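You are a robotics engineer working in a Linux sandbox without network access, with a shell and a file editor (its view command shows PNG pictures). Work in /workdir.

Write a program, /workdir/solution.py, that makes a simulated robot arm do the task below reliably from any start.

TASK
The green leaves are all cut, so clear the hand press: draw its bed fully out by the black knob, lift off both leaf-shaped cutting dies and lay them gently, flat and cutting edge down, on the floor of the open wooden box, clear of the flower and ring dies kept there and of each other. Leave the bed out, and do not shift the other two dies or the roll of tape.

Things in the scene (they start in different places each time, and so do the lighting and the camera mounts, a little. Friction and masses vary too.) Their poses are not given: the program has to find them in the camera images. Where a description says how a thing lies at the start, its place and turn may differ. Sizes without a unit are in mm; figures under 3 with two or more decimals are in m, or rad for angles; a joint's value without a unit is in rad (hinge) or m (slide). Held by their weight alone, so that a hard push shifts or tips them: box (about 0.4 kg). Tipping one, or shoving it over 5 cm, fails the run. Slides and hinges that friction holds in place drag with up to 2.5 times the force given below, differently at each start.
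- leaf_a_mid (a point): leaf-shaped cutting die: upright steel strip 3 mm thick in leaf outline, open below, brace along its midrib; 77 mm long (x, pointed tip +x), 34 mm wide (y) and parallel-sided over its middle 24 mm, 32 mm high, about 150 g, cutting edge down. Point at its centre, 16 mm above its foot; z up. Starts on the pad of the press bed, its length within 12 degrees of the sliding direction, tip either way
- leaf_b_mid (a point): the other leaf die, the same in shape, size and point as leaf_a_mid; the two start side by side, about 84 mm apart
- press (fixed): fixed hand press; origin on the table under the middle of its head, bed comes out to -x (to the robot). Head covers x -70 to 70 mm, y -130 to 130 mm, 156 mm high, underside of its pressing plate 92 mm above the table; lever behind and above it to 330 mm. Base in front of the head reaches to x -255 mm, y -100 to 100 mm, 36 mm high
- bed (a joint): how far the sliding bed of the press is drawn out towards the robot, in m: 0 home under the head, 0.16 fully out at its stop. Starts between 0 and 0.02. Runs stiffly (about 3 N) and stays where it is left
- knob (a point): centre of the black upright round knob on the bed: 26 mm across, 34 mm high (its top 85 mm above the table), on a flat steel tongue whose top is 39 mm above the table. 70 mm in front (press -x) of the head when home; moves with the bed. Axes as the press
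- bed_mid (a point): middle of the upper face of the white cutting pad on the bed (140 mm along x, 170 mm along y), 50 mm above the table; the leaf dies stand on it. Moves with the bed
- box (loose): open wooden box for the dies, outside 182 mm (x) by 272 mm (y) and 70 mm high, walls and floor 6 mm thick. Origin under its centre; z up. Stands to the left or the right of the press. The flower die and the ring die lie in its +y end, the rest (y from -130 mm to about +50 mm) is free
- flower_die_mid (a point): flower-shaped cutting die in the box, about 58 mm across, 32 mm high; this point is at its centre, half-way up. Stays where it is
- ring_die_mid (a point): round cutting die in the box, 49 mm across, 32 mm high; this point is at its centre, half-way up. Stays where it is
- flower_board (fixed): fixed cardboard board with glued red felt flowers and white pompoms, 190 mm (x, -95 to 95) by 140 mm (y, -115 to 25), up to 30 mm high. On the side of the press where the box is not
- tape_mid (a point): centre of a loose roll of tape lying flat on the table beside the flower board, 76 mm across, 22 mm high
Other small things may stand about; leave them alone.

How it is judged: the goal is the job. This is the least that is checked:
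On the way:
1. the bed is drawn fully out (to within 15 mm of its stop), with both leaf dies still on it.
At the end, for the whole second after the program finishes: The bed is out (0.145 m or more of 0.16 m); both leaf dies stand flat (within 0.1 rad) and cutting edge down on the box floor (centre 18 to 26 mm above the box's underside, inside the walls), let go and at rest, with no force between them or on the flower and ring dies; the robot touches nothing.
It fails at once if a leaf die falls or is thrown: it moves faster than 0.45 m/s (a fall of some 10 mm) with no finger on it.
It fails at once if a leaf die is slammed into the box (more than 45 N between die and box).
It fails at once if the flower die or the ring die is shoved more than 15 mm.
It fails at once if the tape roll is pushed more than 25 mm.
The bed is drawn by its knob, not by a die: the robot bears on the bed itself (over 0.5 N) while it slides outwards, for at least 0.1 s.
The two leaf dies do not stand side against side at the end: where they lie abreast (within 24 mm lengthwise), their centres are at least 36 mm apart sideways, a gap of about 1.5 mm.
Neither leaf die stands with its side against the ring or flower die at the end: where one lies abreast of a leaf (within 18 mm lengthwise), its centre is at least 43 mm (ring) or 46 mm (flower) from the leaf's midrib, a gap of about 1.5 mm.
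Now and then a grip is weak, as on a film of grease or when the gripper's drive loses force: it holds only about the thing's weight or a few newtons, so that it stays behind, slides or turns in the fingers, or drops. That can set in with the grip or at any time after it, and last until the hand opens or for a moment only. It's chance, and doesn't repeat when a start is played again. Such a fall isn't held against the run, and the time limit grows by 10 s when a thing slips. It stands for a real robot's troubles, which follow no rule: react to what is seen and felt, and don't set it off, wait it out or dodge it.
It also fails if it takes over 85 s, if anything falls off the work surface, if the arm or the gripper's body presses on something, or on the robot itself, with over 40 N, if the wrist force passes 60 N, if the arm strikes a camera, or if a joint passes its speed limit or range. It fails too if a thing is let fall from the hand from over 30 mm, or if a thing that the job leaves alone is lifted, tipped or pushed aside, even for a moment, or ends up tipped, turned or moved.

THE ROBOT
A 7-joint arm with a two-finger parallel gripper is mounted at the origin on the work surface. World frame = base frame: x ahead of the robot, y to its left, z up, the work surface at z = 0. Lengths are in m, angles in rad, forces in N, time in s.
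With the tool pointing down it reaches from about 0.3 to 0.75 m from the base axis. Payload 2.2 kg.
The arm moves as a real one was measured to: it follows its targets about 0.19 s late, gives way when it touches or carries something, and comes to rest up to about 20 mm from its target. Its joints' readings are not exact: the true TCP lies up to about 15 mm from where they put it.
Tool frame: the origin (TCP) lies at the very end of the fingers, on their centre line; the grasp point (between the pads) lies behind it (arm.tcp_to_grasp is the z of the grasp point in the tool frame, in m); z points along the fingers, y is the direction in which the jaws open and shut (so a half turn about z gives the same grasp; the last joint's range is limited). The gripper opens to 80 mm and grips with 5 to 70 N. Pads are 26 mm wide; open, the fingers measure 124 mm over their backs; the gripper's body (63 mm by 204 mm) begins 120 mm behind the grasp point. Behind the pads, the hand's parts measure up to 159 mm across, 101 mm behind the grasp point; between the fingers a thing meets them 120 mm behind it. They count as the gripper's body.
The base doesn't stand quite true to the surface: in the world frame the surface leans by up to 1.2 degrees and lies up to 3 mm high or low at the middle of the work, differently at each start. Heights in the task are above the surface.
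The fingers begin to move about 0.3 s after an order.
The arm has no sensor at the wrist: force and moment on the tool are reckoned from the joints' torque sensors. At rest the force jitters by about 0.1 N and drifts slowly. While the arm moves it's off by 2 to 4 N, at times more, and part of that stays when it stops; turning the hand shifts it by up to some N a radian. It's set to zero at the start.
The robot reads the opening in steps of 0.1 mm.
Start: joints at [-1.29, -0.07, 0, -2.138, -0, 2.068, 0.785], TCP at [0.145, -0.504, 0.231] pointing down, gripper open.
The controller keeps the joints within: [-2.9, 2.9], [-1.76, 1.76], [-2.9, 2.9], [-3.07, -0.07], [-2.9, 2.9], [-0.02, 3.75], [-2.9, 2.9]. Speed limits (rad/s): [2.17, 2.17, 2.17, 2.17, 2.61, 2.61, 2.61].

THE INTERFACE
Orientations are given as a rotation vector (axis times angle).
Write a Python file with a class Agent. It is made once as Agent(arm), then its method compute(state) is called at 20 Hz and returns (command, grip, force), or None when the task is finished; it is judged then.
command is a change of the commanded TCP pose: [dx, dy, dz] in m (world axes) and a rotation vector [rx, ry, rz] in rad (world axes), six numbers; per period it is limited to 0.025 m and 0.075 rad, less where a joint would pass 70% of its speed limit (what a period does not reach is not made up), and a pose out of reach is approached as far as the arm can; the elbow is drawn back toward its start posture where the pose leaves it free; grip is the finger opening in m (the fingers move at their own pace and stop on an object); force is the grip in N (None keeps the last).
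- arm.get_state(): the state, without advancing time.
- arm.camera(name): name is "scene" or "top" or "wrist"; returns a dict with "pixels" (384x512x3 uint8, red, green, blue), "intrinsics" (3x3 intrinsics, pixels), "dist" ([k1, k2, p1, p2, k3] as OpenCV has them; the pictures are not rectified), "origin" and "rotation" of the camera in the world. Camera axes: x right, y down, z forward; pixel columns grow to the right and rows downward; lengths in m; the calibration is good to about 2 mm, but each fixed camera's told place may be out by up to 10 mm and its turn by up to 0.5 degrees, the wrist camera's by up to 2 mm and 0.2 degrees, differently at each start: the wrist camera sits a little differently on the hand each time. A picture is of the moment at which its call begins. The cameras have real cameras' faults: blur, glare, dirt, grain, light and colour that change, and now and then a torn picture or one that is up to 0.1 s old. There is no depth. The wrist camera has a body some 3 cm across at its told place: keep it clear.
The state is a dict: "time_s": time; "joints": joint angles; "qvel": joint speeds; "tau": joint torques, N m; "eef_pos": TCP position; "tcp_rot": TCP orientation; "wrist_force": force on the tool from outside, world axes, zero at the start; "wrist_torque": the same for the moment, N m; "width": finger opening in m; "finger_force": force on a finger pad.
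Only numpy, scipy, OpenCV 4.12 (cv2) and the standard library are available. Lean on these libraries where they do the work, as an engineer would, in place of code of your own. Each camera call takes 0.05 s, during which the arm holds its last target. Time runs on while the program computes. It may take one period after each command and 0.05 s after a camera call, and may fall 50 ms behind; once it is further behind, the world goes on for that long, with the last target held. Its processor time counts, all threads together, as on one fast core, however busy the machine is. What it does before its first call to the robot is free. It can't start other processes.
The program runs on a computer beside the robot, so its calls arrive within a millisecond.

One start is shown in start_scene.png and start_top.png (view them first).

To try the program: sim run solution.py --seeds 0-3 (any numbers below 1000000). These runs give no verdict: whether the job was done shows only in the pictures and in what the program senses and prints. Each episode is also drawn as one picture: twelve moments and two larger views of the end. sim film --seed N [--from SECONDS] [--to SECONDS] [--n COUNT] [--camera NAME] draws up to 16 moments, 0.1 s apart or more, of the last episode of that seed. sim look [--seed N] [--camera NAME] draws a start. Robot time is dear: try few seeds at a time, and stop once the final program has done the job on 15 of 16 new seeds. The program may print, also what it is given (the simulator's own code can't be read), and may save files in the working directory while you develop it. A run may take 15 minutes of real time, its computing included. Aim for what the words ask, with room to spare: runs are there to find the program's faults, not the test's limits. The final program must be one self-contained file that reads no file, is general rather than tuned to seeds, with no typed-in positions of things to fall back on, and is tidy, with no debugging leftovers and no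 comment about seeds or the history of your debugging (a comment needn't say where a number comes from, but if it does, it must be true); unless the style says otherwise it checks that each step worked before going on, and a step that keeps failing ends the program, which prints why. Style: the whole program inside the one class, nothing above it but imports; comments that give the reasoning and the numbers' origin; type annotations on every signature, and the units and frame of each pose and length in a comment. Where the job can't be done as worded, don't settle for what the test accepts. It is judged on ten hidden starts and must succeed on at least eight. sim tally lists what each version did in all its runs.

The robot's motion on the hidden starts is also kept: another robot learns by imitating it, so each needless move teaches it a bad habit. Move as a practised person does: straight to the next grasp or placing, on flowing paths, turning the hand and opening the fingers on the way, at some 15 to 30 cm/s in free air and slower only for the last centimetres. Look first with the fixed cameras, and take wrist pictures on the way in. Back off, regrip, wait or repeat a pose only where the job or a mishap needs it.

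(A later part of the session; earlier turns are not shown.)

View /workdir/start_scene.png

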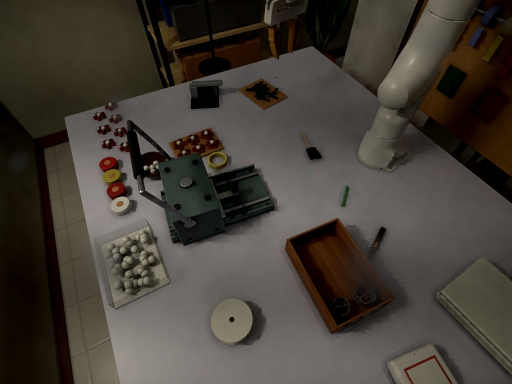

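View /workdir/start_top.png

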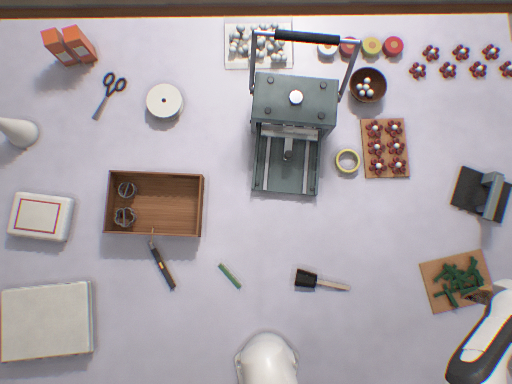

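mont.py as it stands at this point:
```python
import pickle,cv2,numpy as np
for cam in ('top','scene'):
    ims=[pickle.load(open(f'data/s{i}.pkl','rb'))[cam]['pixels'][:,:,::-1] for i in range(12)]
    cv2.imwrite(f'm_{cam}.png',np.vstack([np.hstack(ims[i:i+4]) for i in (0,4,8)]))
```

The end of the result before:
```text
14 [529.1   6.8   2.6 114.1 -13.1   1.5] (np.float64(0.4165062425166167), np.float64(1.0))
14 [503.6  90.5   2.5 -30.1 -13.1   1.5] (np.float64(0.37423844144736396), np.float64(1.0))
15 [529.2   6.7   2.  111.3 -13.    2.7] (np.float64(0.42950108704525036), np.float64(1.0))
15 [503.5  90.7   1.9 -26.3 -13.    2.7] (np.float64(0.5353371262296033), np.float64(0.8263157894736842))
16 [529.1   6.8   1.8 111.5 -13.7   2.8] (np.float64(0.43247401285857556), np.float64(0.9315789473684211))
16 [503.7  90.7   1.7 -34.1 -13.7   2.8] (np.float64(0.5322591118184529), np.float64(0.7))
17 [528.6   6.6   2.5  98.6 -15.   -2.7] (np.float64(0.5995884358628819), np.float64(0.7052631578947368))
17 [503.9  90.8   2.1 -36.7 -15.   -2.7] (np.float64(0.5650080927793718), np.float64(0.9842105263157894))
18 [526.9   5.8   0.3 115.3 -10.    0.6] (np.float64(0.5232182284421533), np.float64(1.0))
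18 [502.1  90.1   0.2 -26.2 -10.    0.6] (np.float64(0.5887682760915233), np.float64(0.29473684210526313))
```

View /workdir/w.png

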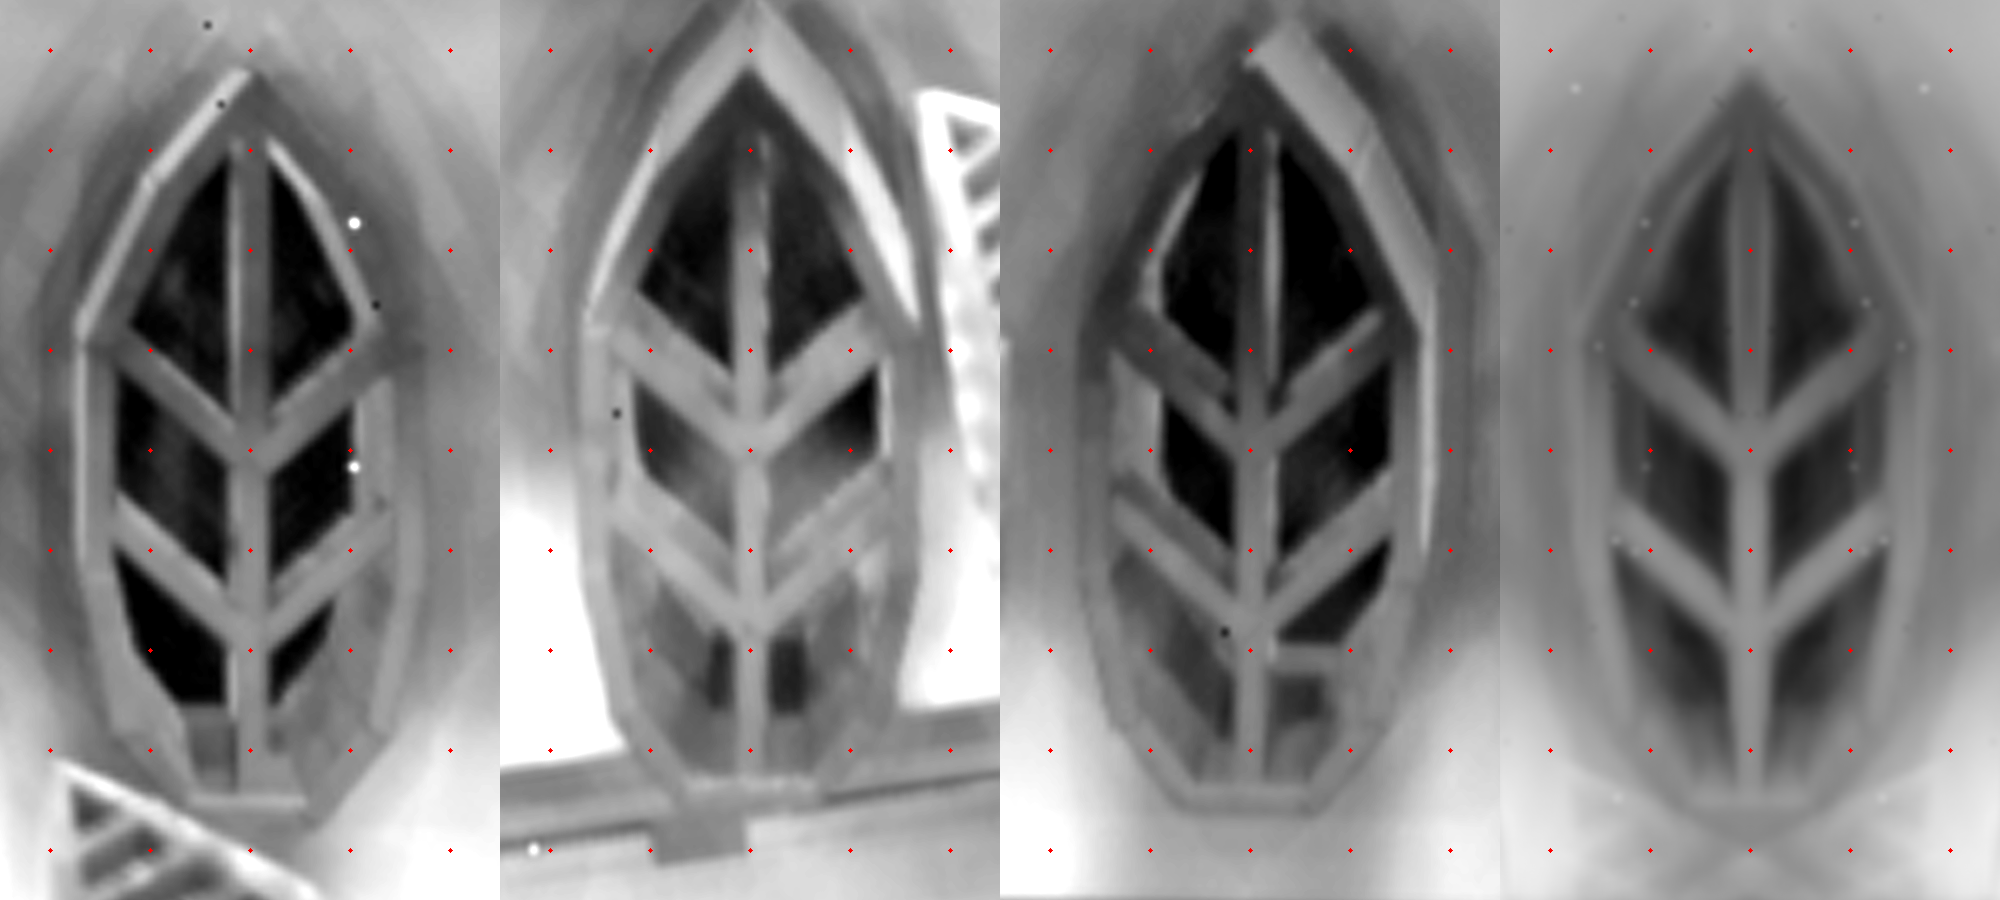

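```bash
cd /workdir; cat > solution.py <<'E'
from itertools import product
from types import SimpleNamespace
from typing import Any, Callable, Generator, Optional, Sequence

import cv2
import numpy as np
from scipy.spatial.transform import Rotation


class Agent:
    """Draws the press bed out by its knob and moves both leaf dies into the box."""

    Steps = Generator[None, None, Any]

    class Failure(Exception):
        """A step cannot be done; the text says why."""

    PERIOD = 0.05
    LAG = 0.19
    FINGER_DELAY = 0.3
    SPEED = 0.25
    TRIES = 4

    TRAVEL = 0.16
    KNOB_X = -0.14
    KNOB_TOP = 0.085
    PAD_TOP = 0.05
    DIE_HEIGHT = 0.032
    DIE_WIDTH = 0.034
    BOX_FLOOR = 0.006
    BOX_RIM = 0.07
    TIP_GAP = 0.006
    SLOTS = (-0.068, 0.004)

    LIGHT = (1.0, 0.0)
    WARM = (0.0, 1.0)

    def __init__(self, arm: Any) -> None:
        cv2.setNumThreads(1)
        self.arm = arm
        self.leaf_model = self._leaf_edges()
        self.lens_maps: dict = {}
        self.state = arm.get_state()
        turn = Rotation.from_rotvec(self.state["tcp_rot"])
        self.sent_pos, self.sent_rot = np.array(self.state["eef_pos"]), turn
        self.goal = np.append(self.sent_pos, turn.as_euler("ZYX")[0])
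        self.strokes: list = []
        self.trim = np.zeros(6)
        self.touching = False
        self.opening, self.force = 0.08, 30.0
        self.bed = np.zeros(6)
        self.box = np.zeros(6)
        self.travel = 0.01
        self.leaves: list = []
        self.placed: list = []
        self.script = self._job()

    def compute(self, state: dict) -> Optional[tuple]:
        self.state = state
        try:
            next(self.script)
        except StopIteration:
            return None
        except self.Failure as failure:
            print(f"Stopped: {failure}")
            return None
        return self._command(), self.opening, self.force

    # ------------------------------------------------------------------ job

    def _job(self) -> Steps:
        yield from self._survey()
        yield from self._draw_bed()
        for slot in self.SLOTS:
            yield from self._move_die(slot)
        yield from self._wait_still()
        print("Done")

    def _survey(self) -> Steps:
        for _ in range(self.TRIES):
            if self._find_furniture(self._view("top")):
                return
            yield
        raise self.Failure("the top camera does not show the press and the box")

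    def _draw_bed(self) -> Steps:
        def knob() -> np.ndarray:
            return self._hand_at(self.bed, (self.KNOB_X, 0, 0.055))

        for _ in range(self.TRIES):
            self._stroke(z=self.bed[2] + 0.135, duration=self._time_to(knob()))
            reached = yield from self._approach(knob, self._look_at_bed, 0.06)
            if reached and (yield from self._close(30.0, 0.026)):
                yield from self._pull()
            yield from self._release(0.056, self.bed[2] + 0.125, self.bed[2] + self.KNOB_TOP)
            side = np.sign(self._local(self.bed, self.box[:3])[1])
            self._glide(self._hand_at(self.bed, (-0.015, 0.042 * side, 0)))
            yield from self._wait(0.35)
            for _ in range(8):
                if (yield from self._look_at_bed()) and (self.travel < 0.15 or (yield from self._find_leaves(side))):
                    break
                yield from self._wait(0.1)
            else:
                raise self.Failure("the bed and the leaf dies cannot be seen after the pull")
            if self.travel >= 0.15:
                return
        raise self.Failure("the bed does not come fully out")

    def _pull(self) -> Steps:
        start = self.state["eef_pos"].copy()
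        out = -self._turn(self.bed)[:, 0]
        length = self.TRAVEL - self.travel
        aim = self.goal[:3] + out * (length + 0.022)
        end = self._stroke(xy=aim[:2], z=aim[2], duration=0.6 + length / 0.15)
        while self._now() < end + self.LAG and self.state["width"] > 0.017:
            yield
        moved = float(np.clip((self.state["eef_pos"] - start) @ out, 0, length))
        self.bed[:3] += out * moved
        self.travel += moved

    def _move_die(self, slot: float) -> Steps:
        self.leaf = self.leaves.pop(0)

        def grasp() -> np.ndarray:
            return self._hand_at(self.leaf, (0, 0, self.TIP_GAP))

        def rest() -> np.ndarray:
            return self._hand_at(self.box, (0, slot, self.BOX_FLOOR + self.TIP_GAP + 0.008))

        for _ in range(self.TRIES):
            reached = yield from self._approach(grasp, self._look_at_leaf, 0.056)
            if reached and (yield from self._close(20.0, self.DIE_WIDTH)):
                self._stroke(z=self.box[2] + self.BOX_RIM + 0.042, duration=0.7)
                yield from self._wait(0.4)
                self.touching = False
                if (yield from self._approach(rest, self._look_at_box, None)):
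                    yield from self._set_down()
                    yield from self._release(0.05, self.box[2] + 0.115, self.box[2] + self.BOX_RIM)
                    self.opening = 0.056
                    return
                raise self.Failure("dropped")
            yield from self._release(0.056, self.leaf[2] + 0.065, self.leaf[2] + self.DIE_HEIGHT)
        raise self.Failure("a leaf die cannot be gripped")

    def _approach(self, target: Callable[[], np.ndarray], look: Callable[[], Steps], opening: Optional[float]) -> Steps:
        end = self._glide(target())
        seen, next_look, bottom = 0, 0.0, None
        while bottom is None or self._now() < bottom - (0.25 if opening else 0.1):
            gap = np.linalg.norm(self.state["eef_pos"][:2] - self.goal[:2])
            if opening is None and self.state["width"] < 0.027:
                return False
            if opening and gap < 0.15:
                self.opening = opening
            if bottom is None and seen and gap < 0.022:
                drop = self.goal[2] - target()[2]
                bottom = self._stroke(z=target()[2], duration=0.5 + drop / 0.18)
                next_look = self._now() + 0.1
            elif gap < 0.11 and self._now() >= next_look:
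                if (yield from look()):
                    seen += 1
                    end = self._glide(target(), max(0.4, end - self._now()))
                    if bottom is not None:
                        self._stroke(z=target()[2], duration=0.4)
                next_look = self._now() + 0.2 if bottom is None else np.inf
            if not seen and self._now() > end + 2.5:
                raise self.Failure("the wrist camera does not show the next target")
            yield
        return True

    def _close(self, force: float, width: float) -> Steps:
        self.opening, self.force = 0.0, force
        deadline = self._now() + 1.5
        while self._now() < deadline:
            self.touching = self.state["width"] < width + 0.012
            if self.state["finger_force"] > 0.5 * force and self.state["width"] < width + 0.003:
                break
            yield
        return abs(self.state["width"] - width) < 0.006

    def _set_down(self) -> Steps:
        self.touching = True
        end = self._stroke(z=self.goal[2] - 0.03, duration=1.3)
        yield from self._wait(0.2)
        free = self.state["wrist_force"][2]
        while self.state["wrist_force"][2] < free + 4.0:
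            if self._now() > end + 0.5:
                raise self.Failure("no floor")
            free = min(free, self.state["wrist_force"][2])
            yield

    def _release(self, opening: float, height: float, clear: float) -> Steps:
        self.opening = opening
        self._halt()
        here = self.state["eef_pos"]
        self._stroke(xy=here[:2], z=here[2], duration=0.3)
        deadline = self._now() + 1.2
        while self.state["width"] < opening - 0.008 and self._now() < deadline:
            yield
        self.touching = False
        self._stroke(z=height, duration=0.4 + (height - here[2]) / 0.22)
        while self._reference(self._now())[2] < clear:
            yield

    # --------------------------------------------------------------- motion

    def _now(self) -> float:
        return self.arm.get_state()["time_s"]

    def _wait(self, duration: float) -> Steps:
        end = self._now() + duration
        while self._now() < end - 1e-3:
            yield

    def _wait_still(self) -> Steps:
        yield from self._wait(max(start + span for start, span, _ in self.strokes) + self.LAG - self._now())

    def _reference(self, time: float) -> np.ndarray:
        pose = self.goal.copy()
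        for start, span, change in self.strokes:
            if time < start + span:
                pose -= change * (1 + np.cos(np.pi * max(time - start, 0) / span)) / 2
        return pose

    def _stroke(self, duration: float, xy: Optional[np.ndarray] = None, z: Optional[float] = None,
                yaw: Optional[float] = None) -> float:
        goal = self.goal.copy()
        for part, value in ((slice(0, 2), xy), (2, z), (3, yaw)):
            if value is not None:
                goal[part] = value
        self.strokes.append((self._now(), duration, goal - self.goal))
        self.goal = goal
        return self._now() + duration

    def _time_to(self, hand: np.ndarray) -> float:
        here = self._reference(self._now())
        return 0.45 + max(np.linalg.norm(hand[:2] - here[:2]) / self.SPEED, abs(hand[3] - here[3]) / 0.8)

    def _glide(self, hand: np.ndarray, duration: Optional[float] = None) -> float:
        return self._stroke(duration or self._time_to(hand), xy=hand[:2], yaw=hand[3])

    def _halt(self) -> None:
        self.goal = self._reference(self._now())
        self.strokes = []

    def _hand_at(self, pose: np.ndarray, point: Sequence[float]) -> np.ndarray:
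        position = self._world(pose, np.array(point))
        outward = np.arctan2(position[1], position[0]) / 2
        return np.append(position, outward + (pose[5] - outward + np.pi / 2) % np.pi - np.pi / 2)

    def _command(self) -> np.ndarray:
        def down(yaw: float) -> Rotation:
            return Rotation.from_euler("ZX", [yaw, np.pi])

        state = self.arm.get_state()
        time = state["time_s"] + self.PERIOD
        ahead, due = self._reference(time), self._reference(time - self.PERIOD - self.LAG + 0.03)
        if not self.touching:
            error = np.append(due[:3] - state["eef_pos"],
                              (down(due[3]) * Rotation.from_rotvec(state["tcp_rot"]).inv()).as_rotvec())
            speed = np.abs(ahead - due) / (self.LAG + 0.02)
            across = np.linalg.norm(speed[:2])
            speeds = np.array([across, across, max(across, speed[2]), across, across, max(across, speed[3] / 5)])
            calm = 1 / (1 + (speeds / 0.04) ** 2)
            bound = np.repeat([0.008, 0.04], 3)
            self.trim += self.PERIOD * (2.5 * calm * np.clip(error, -bound, bound) - 2.0 * (1 - calm) * self.trim)
            self.trim = np.clip(self.trim, -3 * bound, 3 * bound)
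        shift = ahead[:3] + self.trim[:3] - self.sent_pos
        shift *= 0.024 / max(np.linalg.norm(shift), 0.024)
        turn = (Rotation.from_rotvec(self.trim[3:]) * down(ahead[3]) * self.sent_rot.inv()).as_rotvec()
        turn *= 0.07 / max(np.linalg.norm(turn), 0.07)
        self.sent_pos = self.sent_pos + shift
        self.sent_rot = Rotation.from_rotvec(turn) * self.sent_rot
        return np.append(shift, turn)

    # -------------------------------------------------------------- looking

    def _find_furniture(self, view: SimpleNamespace) -> bool:
        warmth = cv2.GaussianBlur(view.features[..., 1], (0, 0), 1.0)
        warmth -= np.median(warmth)
        press, press_score = self._find_patch(view, np.clip(-warmth / 0.08, 0, 1), 0.156,
                                              [(-0.07, 0.07, 0.12), (-0.26, -0.07, 0.09)], np.arange(-0.7, 0.71, 0.1))
        box, box_score = self._find_patch(view, np.clip(warmth / 0.25, 0, 1), 0.05,
                                          [(-0.095, 0.095, 0.14)], np.arange(-0.45, 0.46, 0.15))
        if min(press_score, box_score) < 0.25:
            return False
        yaws = np.arange(-0.09, 0.091, 0.03)
        model = self._press_edges()
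        press = self._search(view, model, self.LIGHT, self._variants(press, yaws=yaws), 0.025, 0.003)
        press, press_score = self._refine(view, model, self.LIGHT, press, (0.01, 0.01, 0.001, 0.001, 0.001, 0.05))
        model = self._box_edges(box, view.origin)
        box = self._search(view, model, self.WARM, self._variants(box, yaws=yaws), 0.025, 0.003)
        self.box, box_score = self._refine(view, model, self.WARM, box, (0.01, 0.01, 0.001, 0.001, 0.001, 0.05))
        self.bed = np.append(self._world(press, np.array([-self.travel, 0, 0])), press[3:])
        self.bed_known = self.box_known = False
        return min(press_score, box_score) > 0.3

    def _look_at_bed(self) -> Steps:
        self.view = view = self._view("wrist")
        head = np.array(list(product((-0.072, 0.07), (-0.13, 0.13), (0.092, 0.156)))) + (self.travel, 0, 0)
        self._hide(view, self._world(self.bed, head))
        model = self._bed_edges()
        if self.bed_known:
            pose = self._search(view, model, self.LIGHT, [self.bed], 0.02, 0.0015)
        else:
            guesses = self._variants(self.bed, heights=(-0.012, 0, 0.012), yaws=(-0.03, 0, 0.03))
            pose = self._search(view, model, self.LIGHT, guesses, 0.045, 0.0025)
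        yield
        pose, score = self._refine(view, model, self.LIGHT, pose, (0.01, 0.01, 0.01, 0.005, 0.005, 0.03))
        if score < 0.35:
            return False
        self.bed, self.bed_known = pose, True
        self._measure_travel(view)
        return True

    def _measure_travel(self, view: SimpleNamespace) -> None:
        travels = np.arange(-0.01, 0.175, 0.001)
        ys = np.array([y for y in np.arange(-0.096, 0.097, 0.004) if abs(y) > 0.018])
        grid = np.array([[(travel - 0.255, y, 0.028) for y in ys] for travel in travels])
        pixels = self._project(view, self._world(self.bed, grid)).astype(np.float32)
        shade = cv2.remap(view.features @ np.float32([1, 2]), pixels, None, cv2.INTER_LINEAR)
        valid = cv2.remap(view.mask, pixels, None, cv2.INTER_NEAREST)
        both = valid[:-4] * valid[4:]
        step = ((shade[:-4] - shade[4:]) * both).sum(1) / np.maximum(both.sum(1), 12)
        step[travels[2:-2] > self.travel + 0.025] = 0
        self.step = step.max()
        if step.max() > 0.25:
            self.travel = float(np.clip(travels[2:-2][step.argmax()], 0, self.TRAVEL))

    def _find_leaves(self, side: float) -> Steps:
        leaves = []
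        for y in (0.042 * side, -0.042 * side):
            yield
            guess = np.append(self._world(self.bed, np.array([0, y, self.PAD_TOP])), self.bed[3:])
            yaws = np.add.outer((0, np.pi), np.arange(-0.21, 0.22, 0.07)).ravel()
            pose = self._search(self.view, self.leaf_model, self.LIGHT, self._variants(guess, yaws=yaws), 0.03, 0.0012)
            pose, score = self._refine(self.view, self.leaf_model, self.LIGHT, pose, (0.005, 0.005, 2e-4, 1e-3, 1e-3, 0.1))
            if score < 0.25:
                return False
            leaves.append(pose)
        self.leaves = leaves
        return True

    def _look_at_leaf(self) -> Steps:
        if (yield from self._look_at_bed()):
            self.leaf[2] = self._world(self.bed, np.append(self._local(self.bed, self.leaf[:3])[:2], self.PAD_TOP))[2]
        guesses = self._variants(self.leaf, yaws=(-0.07, 0, 0.07))
        pose = self._search(self.view, self.leaf_model, self.LIGHT, guesses, 0.012, 0.0012)
        pose, score = self._refine(self.view, self.leaf_model, self.LIGHT, pose, (0.005, 0.005, 2e-4, 1e-3, 1e-3, 0.1))
        if score < 0.25:
            return False
        self.leaf = pose
        return True

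    def _look_at_box(self) -> Steps:
        view = self._view("wrist")
        model = self._box_edges(self.box, view.origin)
        if self.box_known:
            pose = self._search(view, model, self.WARM, [self.box], 0.012, 0.002)
        else:
            guesses = self._variants(self.box, heights=(-0.012, 0, 0.012), yaws=(-0.03, 0, 0.03))
            pose = self._search(view, model, self.WARM, guesses, 0.04, 0.003)
        yield
        pose, score = self._refine(view, model, self.WARM, pose, (0.01, 0.01, 0.01, 0.005, 0.005, 0.03))
        if score < 0.4:
            return False
        self.box, self.box_known = pose, True
        return True

    # --------------------------------------------------------------- models

    @staticmethod
    def _edges(lines: list, spacing: float) -> np.ndarray:
        rows = []
        for corners, height, signed in lines:
            corners = np.array(corners, float)
            for start, end in zip(corners[:-1], corners[1:]):
                length = np.linalg.norm(end - start)
                count = max(1, round(length / spacing))
                for share in (np.arange(count) + 0.5) / count:
                    rows.append((*(start + share * (end - start)), height, *(end - start) / length, 0, 1000 * signed))
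        return np.array(rows) / 1000

    @staticmethod
    def _strip(x0: float, x1: float, y0: float, y1: float, height: float) -> list:
        return [([(x0, y0), (x1, y0)], height, True), ([(x1, y1), (x0, y1)], height, True)]

    def _press_edges(self) -> np.ndarray:
        head = [(-70, 120), (70, 120), (70, -120), (-70, -120)]
        return self._edges([(head, 150, True), ([(-255, -100), (-255, 100)], 28, True)]
                           + self._strip(-255, -100, 100, -100, 36)
                           + self._strip(-255, -100, 54, 66, 28) + self._strip(-255, -100, -66, -54, 28), 8)

    def _bed_edges(self) -> np.ndarray:
        front = 1000 * self.travel - 245
        disc = [(-140 + 13 * np.cos(a), -13 * np.sin(a)) for a in np.linspace(0, 2 * np.pi, 33)]
        lines = [(disc, 85, True), ([(-80, 84), (-80, 14)], 39, True), ([(-80, -14), (-80, -84)], 39, True)]
        lines += self._strip(-120, -82, -12, 12, 39) + self._strip(front, front + 170, 100, -100, 36)
        if front < -110:
            lines += self._strip(front, -95, 54, 66, 28) + self._strip(front, -95, -66, -54, 28)
        if self.travel > 0.04:
            lines.append(([(-70, -85), (70, -85), (70, 85), (-70, 85), (-70, -85)], 50, True))
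        return self._edges(lines, 5)

    def _box_edges(self, box: np.ndarray, eye: np.ndarray) -> np.ndarray:
        x, y, _ = 1000 * self._local(box, eye)
        corners = [(-91, -136), (91, -136), (91, 136), (-91, 136), (-91, -136)]
        outside = (y < -136, x > 91, y > 136, x < -91)
        return self._edges([(corners[i:i + 2], 0 if outside[i] else 70, True) for i in range(4)], 5)

    def _leaf_edges(self) -> np.ndarray:
        half = [(39, 0), (27, 10), (12, 17), (-12, 17), (-27.5, 14), (-36.5, 7)]
        lines = [(half + [(x, -y) for x, y in half[::-1]], 32, False)]
        for x0, x1 in ((-30, -20), (-14, -2), (5, 29)):
            lines += self._strip(x0, x1, -1.7, 1.7, 32)
        for root, side in product((0.6, -17.8), (1, -1)):
            for offset, order in ((-2.1, -side), (2.1, side)):
                lines.append(([(root + offset + 0.83 * y, side * y) for y in (2.5, 12)][::order], 32, True))
        return self._edges(lines, 1.5)

    # --------------------------------------------------------------- vision

    @staticmethod
    def _turn(pose: np.ndarray) -> np.ndarray:
        return cv2.Rodrigues(np.array([pose[3], pose[4], 0.0]))[0] @ cv2.Rodrigues(np.array([0.0, 0.0, pose[5]]))[0]

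    def _world(self, pose: np.ndarray, points: np.ndarray) -> np.ndarray:
        return points @ self._turn(pose).T + pose[:3]

    def _local(self, pose: np.ndarray, points: np.ndarray) -> np.ndarray:
        return (points - pose[:3]) @ self._turn(pose)

    @staticmethod
    def _variants(pose: np.ndarray, heights: Sequence[float] = (0,), yaws: Sequence[float] = (0,)) -> list:
        return [pose + (0, 0, height, 0, 0, yaw) for height, yaw in product(heights, yaws)]

    @staticmethod
    def _project(view: SimpleNamespace, points: np.ndarray) -> np.ndarray:
        rays = (points - view.origin) @ view.matrix.T
        return rays[..., :2] / np.maximum(rays[..., 2:], 0.01)

    def _view(self, name: str) -> SimpleNamespace:
        state = self.arm.get_state()
        shot = self.arm.camera(name)
        lens, size = shot["intrinsics"], shot["pixels"].shape[1::-1]
        if name not in self.lens_maps:
            self.lens_maps[name] = cv2.initUndistortRectifyMap(lens, shot["dist"], None, lens, size, cv2.CV_16SC2)
        pixels = cv2.remap(cv2.medianBlur(shot["pixels"], 3), *self.lens_maps[name], cv2.INTER_LINEAR,
                           borderMode=cv2.BORDER_REPLICATE)
        logs = cv2.LUT(pixels, np.log(np.arange(256, dtype=np.float32) + 10))
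        mask = np.zeros(size[::-1], np.uint8)
        mask[4:-4, 4:-4] = 1
        view = SimpleNamespace(features=cv2.transform(logs, np.float32([[1 / 3, 1 / 3, 1 / 3], [1, -1, 0]])),
                               mask=mask, origin=np.array(shot["origin"]), focal=lens[0, 0],
                               matrix=lens @ Rotation.from_rotvec(shot["rotation"]).as_matrix().T)
        if name == "wrist":
            hand = Rotation.from_rotvec(shot["rotation"]) * Rotation.from_rotvec([-0.1747, -0.1763, 1.5645]).inv()
            tcp = view.origin - hand.apply([0.0654, 0.0203, -0.1847])
            view.hand, view.tcp = hand, tcp
            for side in (1, -1):
                finger = [(x, side * (state["width"] / 2 + y), z) for x in (-0.016, 0.016)
                          for z, back in ((0.002, 0.005), (-0.06, 0.03), (-0.125, 0.042)) for y in (-0.002, back)]
                self._hide(view, tcp + hand.apply(finger))
        return view

    def _hide(self, view: SimpleNamespace, corners: np.ndarray) -> None:
        cv2.fillConvexPoly(view.mask, cv2.convexHull(self._project(view, corners).astype(np.int32)), 0)

    @staticmethod
    def _plan(view: SimpleNamespace, image: np.ndarray, corner: np.ndarray, cell: float, shape: Sequence[int]) -> np.ndarray:
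        cells = np.column_stack([(cell, 0, 0), (0, cell, 0), corner - view.origin])
        return cv2.warpPerspective(image, view.matrix @ cells, (int(shape[0]), int(shape[1])),
                                   flags=cv2.INTER_LINEAR | cv2.WARP_INVERSE_MAP)

    def _find_patch(self, view: SimpleNamespace, colour: np.ndarray, height: float, blocks: list, yaws: np.ndarray) -> tuple:
        cell, corner = 0.008, np.array([0.0, -0.85, height])
        plan = self._plan(view, colour, corner, cell, (140, 213))
        x, y = np.meshgrid(*[np.arange(-38, 39) * cell] * 2)
        best = (np.zeros(6), -1.0)
        for yaw in yaws:
            along, across = np.cos(yaw) * x + np.sin(yaw) * y, np.cos(yaw) * y - np.sin(yaw) * x
            away = np.min([np.maximum(np.maximum(x0 - along, along - x1), abs(across) - half) for x0, x1, half in blocks], 0)
            inside, border = away < 0, (away >= 0) & (away < 0.025)
            kernel = np.float32(inside / inside.sum() - border / border.sum())
            _, score, _, at = cv2.minMaxLoc(cv2.filter2D(plan, -1, kernel, borderType=cv2.BORDER_CONSTANT))
            if score > best[1]:
                best = (np.array([*(corner[:2] + cell * np.array(at)), 0, 0, 0, yaw]), score)
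        return best

    @staticmethod
    def _slopes(image: np.ndarray) -> np.ndarray:
        return cv2.merge([cv2.Sobel(image, -1, 1, 0, scale=1 / 8), cv2.Sobel(image, -1, 0, 1, scale=1 / 8)])

    @staticmethod
    def _directions(vectors: np.ndarray) -> np.ndarray:
        x, y = vectors[..., 0], vectors[..., 1]
        return np.stack([x, y, x * x - y * y, 2 * x * y], -1)

    def _search(self, view: SimpleNamespace, model: np.ndarray, mix: tuple, guesses: list, reach: float, cell: float) -> np.ndarray:
        height = guesses[0][2] + model[:, 2].mean()
        traces = []
        for guess in guesses:
            rays = self._world(guess, np.stack([model[:, :3], model[:, :3] + model[:, 3:6]])) - view.origin
            traces.append(view.origin[:2] + rays[..., :2] * (height - view.origin[2]) / rays[..., 2:])
        low = np.min(traces, (0, 1, 2))
        size = np.ceil((np.max(traces, (0, 1, 2)) - low) / cell).astype(int) + 1
        margin = round(reach / cell)
        corner = np.append(low - margin * cell, height)
        blur = max(0.8, 0.8 * cell * view.focal / (view.origin[2] - height))
        image = cv2.GaussianBlur(cv2.transform(view.features, np.float32([mix])), (0, 0), blur)
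        slopes = self._slopes(self._plan(view, image, corner, cell, size + 2 * margin))
        valid = cv2.erode(self._plan(view, view.mask, corner, cell, size + 2 * margin), None)
        slopes *= (valid / np.sqrt(slopes[..., 0] ** 2 + slopes[..., 1] ** 2 + 0.04 ** 2))[..., None]
        signed = model[:, 6] > 0
        depth = 2 if signed.all() else 4
        field = np.ascontiguousarray(self._directions(slopes)[..., :depth])
        best = (guesses[0], -np.inf)
        for guess, (points, ahead) in zip(guesses, traces):
            normals = (ahead - points)[:, ::-1] * (-1, 1)
            wanted = self._directions(normals / np.linalg.norm(normals, axis=1, keepdims=True))
            wanted *= np.where(signed[:, None], (1, 1, 0, 0), (0, 0, 1, 1))
            template = np.zeros((size[1], size[0], depth), np.float32)
            columns, rows = np.rint((points - low) / cell).astype(int).T
            np.add.at(template, (rows, columns), wanted[:, :depth])
            _, score, _, at = cv2.minMaxLoc(cv2.matchTemplate(field, template, cv2.TM_CCORR))
            if score > best[1]:
                best = (guess + np.append((np.array(at) - margin) * cell, np.zeros(4)), score)
        return best[0]

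    def _refine(self, view: SimpleNamespace, model: np.ndarray, mix: tuple, guess: np.ndarray, spread: Sequence[float]) -> tuple:
        slopes = self._slopes(cv2.GaussianBlur(cv2.transform(view.features, np.float32([mix])), (0, 0), 1.0))
        pose, prior, signed = guess.copy(), np.diag(4 / np.square(spread)), model[:, 6] > 0
        for reach in (4, 3, 2, 2, 2):
            points = self._world(pose, model[:, :3])
            pixels = self._project(view, points)
            normals = (self._project(view, self._world(pose, model[:, :3] + model[:, 3:6])) - pixels)[:, ::-1] * (1, -1)
            normals /= np.linalg.norm(normals, axis=1, keepdims=True)
            offsets = np.arange(-reach, reach + 0.1, 0.25)
            probes = np.float32(pixels[:, None] + offsets[:, None] * normals[:, None])
            visible = cv2.remap(view.mask, probes, None, cv2.INTER_NEAREST).all(1)
            found = cv2.remap(slopes, probes, None, cv2.INTER_CUBIC)
            across = np.einsum("nki,ni->nk", found, normals)
            across = np.where(signed[:, None], across, abs(across))
            miss, peak = offsets[across.argmax(1)], across.max(1).clip(0)
            weight = visible * (abs(miss) < reach) * peak ** 2 / (peak ** 2 + 0.015 ** 2) / (1 + (2 * miss / reach) ** 2)
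            moves = (self._project(view, points + 1e-4 * np.eye(3)[:, None]) - pixels) / 1e-4
            shift = np.einsum("kni,ni->nk", moves, normals)
            axes = np.column_stack([(1, 0, 0), (0, 1, 0), self._turn(pose)[:, 2]])
            jacobian = np.hstack([shift, np.cross(points - pose[:3], shift) @ axes])
            pose += np.linalg.solve(jacobian.T @ (jacobian * weight[:, None]) + prior,
                                    jacobian.T @ (weight * miss) + prior @ (guess - pose))
        middle = len(offsets) // 2
        square = (found[:, middle] ** 2).sum(1)
        agree = np.where(signed, across[:, middle] / np.sqrt(square + 0.02 ** 2),
                         (2 * across[:, middle] ** 2 - square) / (square + 0.02 ** 2))
        return pose, float(agree[visible].sum() / max(visible.sum(), 0.4 * len(model)))
E
cat > devtail.py <<'E'


import pickle as _pk, time as _tm, sys as _sys, os as _os, traceback as _tb
_Real = Agent
class _Arm:
    def __init__(s, arm): s.arm=arm; s.pics=[]; s.tcp_to_grasp=arm.tcp_to_grasp
    def get_state(s): return s.arm.get_state()
    def camera(s,n):
        st=s.arm.get_state(); c=s.arm.camera(n); s.pics.append((n,st,c)); return c
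class Agent(_Real):
    def __init__(s, arm):
        s.log=[]; s.fits=[]; super().__init__(_Arm(arm))
    def _view(s,n):
        v=super()._view(n); v.k=len(s.arm.pics)-1; return v
    def _refine(s,view,model,mix,guess,spread):
        r=super()._refine(view,model,mix,guess,spread)
        s.fits.append((view.k,_sys._getframe(1).f_code.co_name,model,guess,r[0].copy(),r[1],s.travel,view.mask.copy(),view.origin,view.matrix)); return r
    def compute(s,state):
        t=_tm.process_time()
        try: r=super().compute(state)
        except Exception: _tb.print_exc(file=_sys.stdout); r=None
        g=s.script;names=[]
        while g is not None and g.gi_frame is not None: names.append(g.gi_code.co_name); g=g.gi_yieldfrom
        s.log.append((state,s._reference(state['time_s']-0.16),s.goal.copy(),s.trim.copy(),s.opening,'/'.join(names[1:]),_tm.process_time()-t,s.travel))
        if r is None or len(s.log)%200==0:
            if r is None:
                for n in('top','scene','wrist'): s.arm.camera(n)
            _pk.dump((s.log,s.arm.pics,s.fits),open('data/last_%s.pkl'%_TAG,'wb'))
        return r
E
cat > go.sh <<'E'
#!/bin/bash
# usage: go.sh seeds...   (EXTRA=file appends a fault injector)
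one(){ s=$1; { cat solution.py; echo "_TAG='$s'"; cat devtail.py $EXTRA; } > dev_$s.py; sim run dev_$s.py --seeds $s | grep -v '^1 run'; mv data/last_$s.pkl data/r$s.pkl; rm dev_$s.py; }
for s in "$@"; do one $s; done
E
chmod +x go.sh
cat > show.py <<'E'
import pickle,numpy as np,cv2,sys
from solution import Agent
np.set_printoptions(precision=1,suppress=True,linewidth=220)
A=Agent.__new__(Agent)
def overlay(pics,fits,k,gam=.7,sc=1):
    c=pics[k][2];im=cv2.undistort(c['pixels'],c['intrinsics'],c['dist'])[:,:,::-1]
    im=(255*(cv2.resize(im,None,fx=sc,fy=sc,interpolation=cv2.INTER_CUBIC)/255)**gam).astype('u1').copy();y=28
    cv2.putText(im,'%d t=%.2f'%(k,pics[k][1]['time_s']),(3,12),0,.45,(0,255,255))
    for f in fits:
        if f[0]==k:
            v=type('V',(),dict(origin=f[8],matrix=f[9]))
            for u in A._project(v,A._world(f[4],f[2][:,:3])):
                if 0<=u[0]<511 and 0<=u[1]<383 and f[7][int(u[1]),int(u[0])]: im[int(u[1]*sc+sc/2),int(u[0]*sc+sc/2)]=(0,0,255) 
            cv2.putText(im,'%s %.2f'%(f[1][1:],f[5]),(3,y),0,.45,(0,255,0));y+=14
    return im
def sheet(ims,n=4,f='w.png'):
    ims=list(ims)
    while len(ims)%n: ims.append(ims[0]*0)
    cv2.imwrite(f,np.vstack([np.hstack(ims[i:i+n]) for i in range(0,len(ims),n)]))
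if __name__=='__main__':
    log,pics,fits=pickle.load(open('data/r%s.pkl'%sys.argv[1],'rb'));mode=sys.argv[2]
    t0,t1=(float(sys.argv[3]),float(sys.argv[4])) if len(sys.argv)>3 else (0,999)
    if 'l' in mode or 'L' in mode:
      for s,ref,goal,trim,op,nm,dt,tr in log[::(1 if 'L' in mode else 3)]:
        if t0<=s['time_s']<=t1: print('%.2f'%s['time_s'],s['eef_pos']*1e3,'e',(ref[:3]-s['eef_pos'])*1e3,'tr',trim[:3]*1e3,'F',s['wrist_force'],'%.0f %.1f %.1f'%(op*1e3,s['width']*1e3,s['finger_force']),nm[-34:])
    if 'f' in mode:
      for f in fits:
        if t0<=pics[f[0]][1]['time_s']<=t1: print(f[0],'%.2f'%pics[f[0]][1]['time_s'],f[1],f[4]*1e3,'%.2f'%f[5],'trav %.0f'%(f[6]*1e3))
      print('slow',[(round(l[0]['time_s'],2),round(l[6],3)) for l in log if l[6]>0.06])
    sheet([overlay(pics,fits,k) for k in range(len(pics)) if t0<=pics[k][1]['time_s']<=t1][:24])
E
cat > off1.py <<'E'
import pickle,time,numpy as np
from solution import Agent
from show import *
class Arm:
    def __init__(s,d): s.d=d
    def get_state(s): return dict(tcp_rot=np.array([3.14,0,0]),eef_pos=np.zeros(3),width=.08,time_s=0)
    def camera(s,n): return s.d[n]
ims=[]
for i in range(12):
    d=pickle.load(open(f'data/s{i}.pkl','rb'));a=Agent(Arm(d));fits=[];rf=a._refine
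    def ref(v,m,mix,g,sp):
        r=rf(v,m,mix,g,sp);fits.append((0,' ',m,g,r[0],r[1],0,v.mask,v.origin,v.matrix));return r
    a._refine=ref;t=time.time();ok=a._find_furniture(a._view('top'));print(i,ok,a.bed*1e3,a.box*1e3,[round(f[5],2) for f in fits],time.time()-t)
    ims.append(overlay([('top',{'time_s':0},d['top'])],fits,0,1,2)[100:550,150:950])
sheet(ims[6:],2)
E
python3 off1.py
```

View /workdir/w.png

```text
0 True [ 635.5  -71.1    0.     0.     0.  -338.7] [ 438.2 -381.4   -0.1   -0.    -0.  -101.5] [0.75, 0.96] 0.14548492431640625
1 True [647.6 127.2   0.1  -0.    0.  175. ] [458.3 394.9  -0.2  -0.   -0.  -17.3] [0.73, 0.94] 0.12621402740478516
2 True [ 656.7 -110.6    0.     0.    -0.  -364.9] [ 446.1 -404.1   -0.2    0.    -0.    36.6] [0.84, 0.9] 0.12773728370666504
3 True [662.8  63.4  -0.1   0.   -0.  102.7] [446.8 365.7  -0.2   0.   -0.1 133.6] [0.86, 0.88] 0.1280498504638672
4 True [705.6 -28.   -0.1   0.   -0.  -40.5] [ 438.2 -284.    -0.2    0.    -0.   -42.5] [0.82, 0.86] 0.1307511329650879
5 True [704.6 141.9  -0.    0.    0.   60. ] [ 468.3 -279.1   -0.3    0.    -0.1   95.9] [0.73, 0.75] 0.12474966049194336
6 True [669.1  66.1   0.2  -0.    0.1 -28.5] [ 438.6 -380.7    0.3   -0.     0.    92.8] [0.72, 0.95] 0.1227881908416748
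7 True [ 703.   -19.2    0.3    0.     0.  -259.2] [440.7 334.   -0.2   0.   -0.1  16.9] [0.76, 0.91] 0.1338026523590088
8 True [ 710.6  -63.     0.2    0.     0.  -120.4] [ 461.7 -418.1    0.    -0.    -0.   -25.8] [0.85, 0.9] 0.13168716430664062
9 True [684.5  35.5  -0.   -0.    0.   43.2] [ 549.2 -392.5   -0.3    0.    -0.    86.5] [0.82, 0.76] 0.12379574775695801
10 True [706.3 -20.3   0.    0.    0.  -93.2] [ 501.7 -362.9   -0.4    0.     0.   125.8] [0.84, 0.96] 0.12715911865234375
11 True [587.3  95.7  -0.2  -0.   -0.   41.2] [433.5 386.7  -0.2   0.   -0.   88.4] [0.83, 0.9] 0.12711048126220703
```

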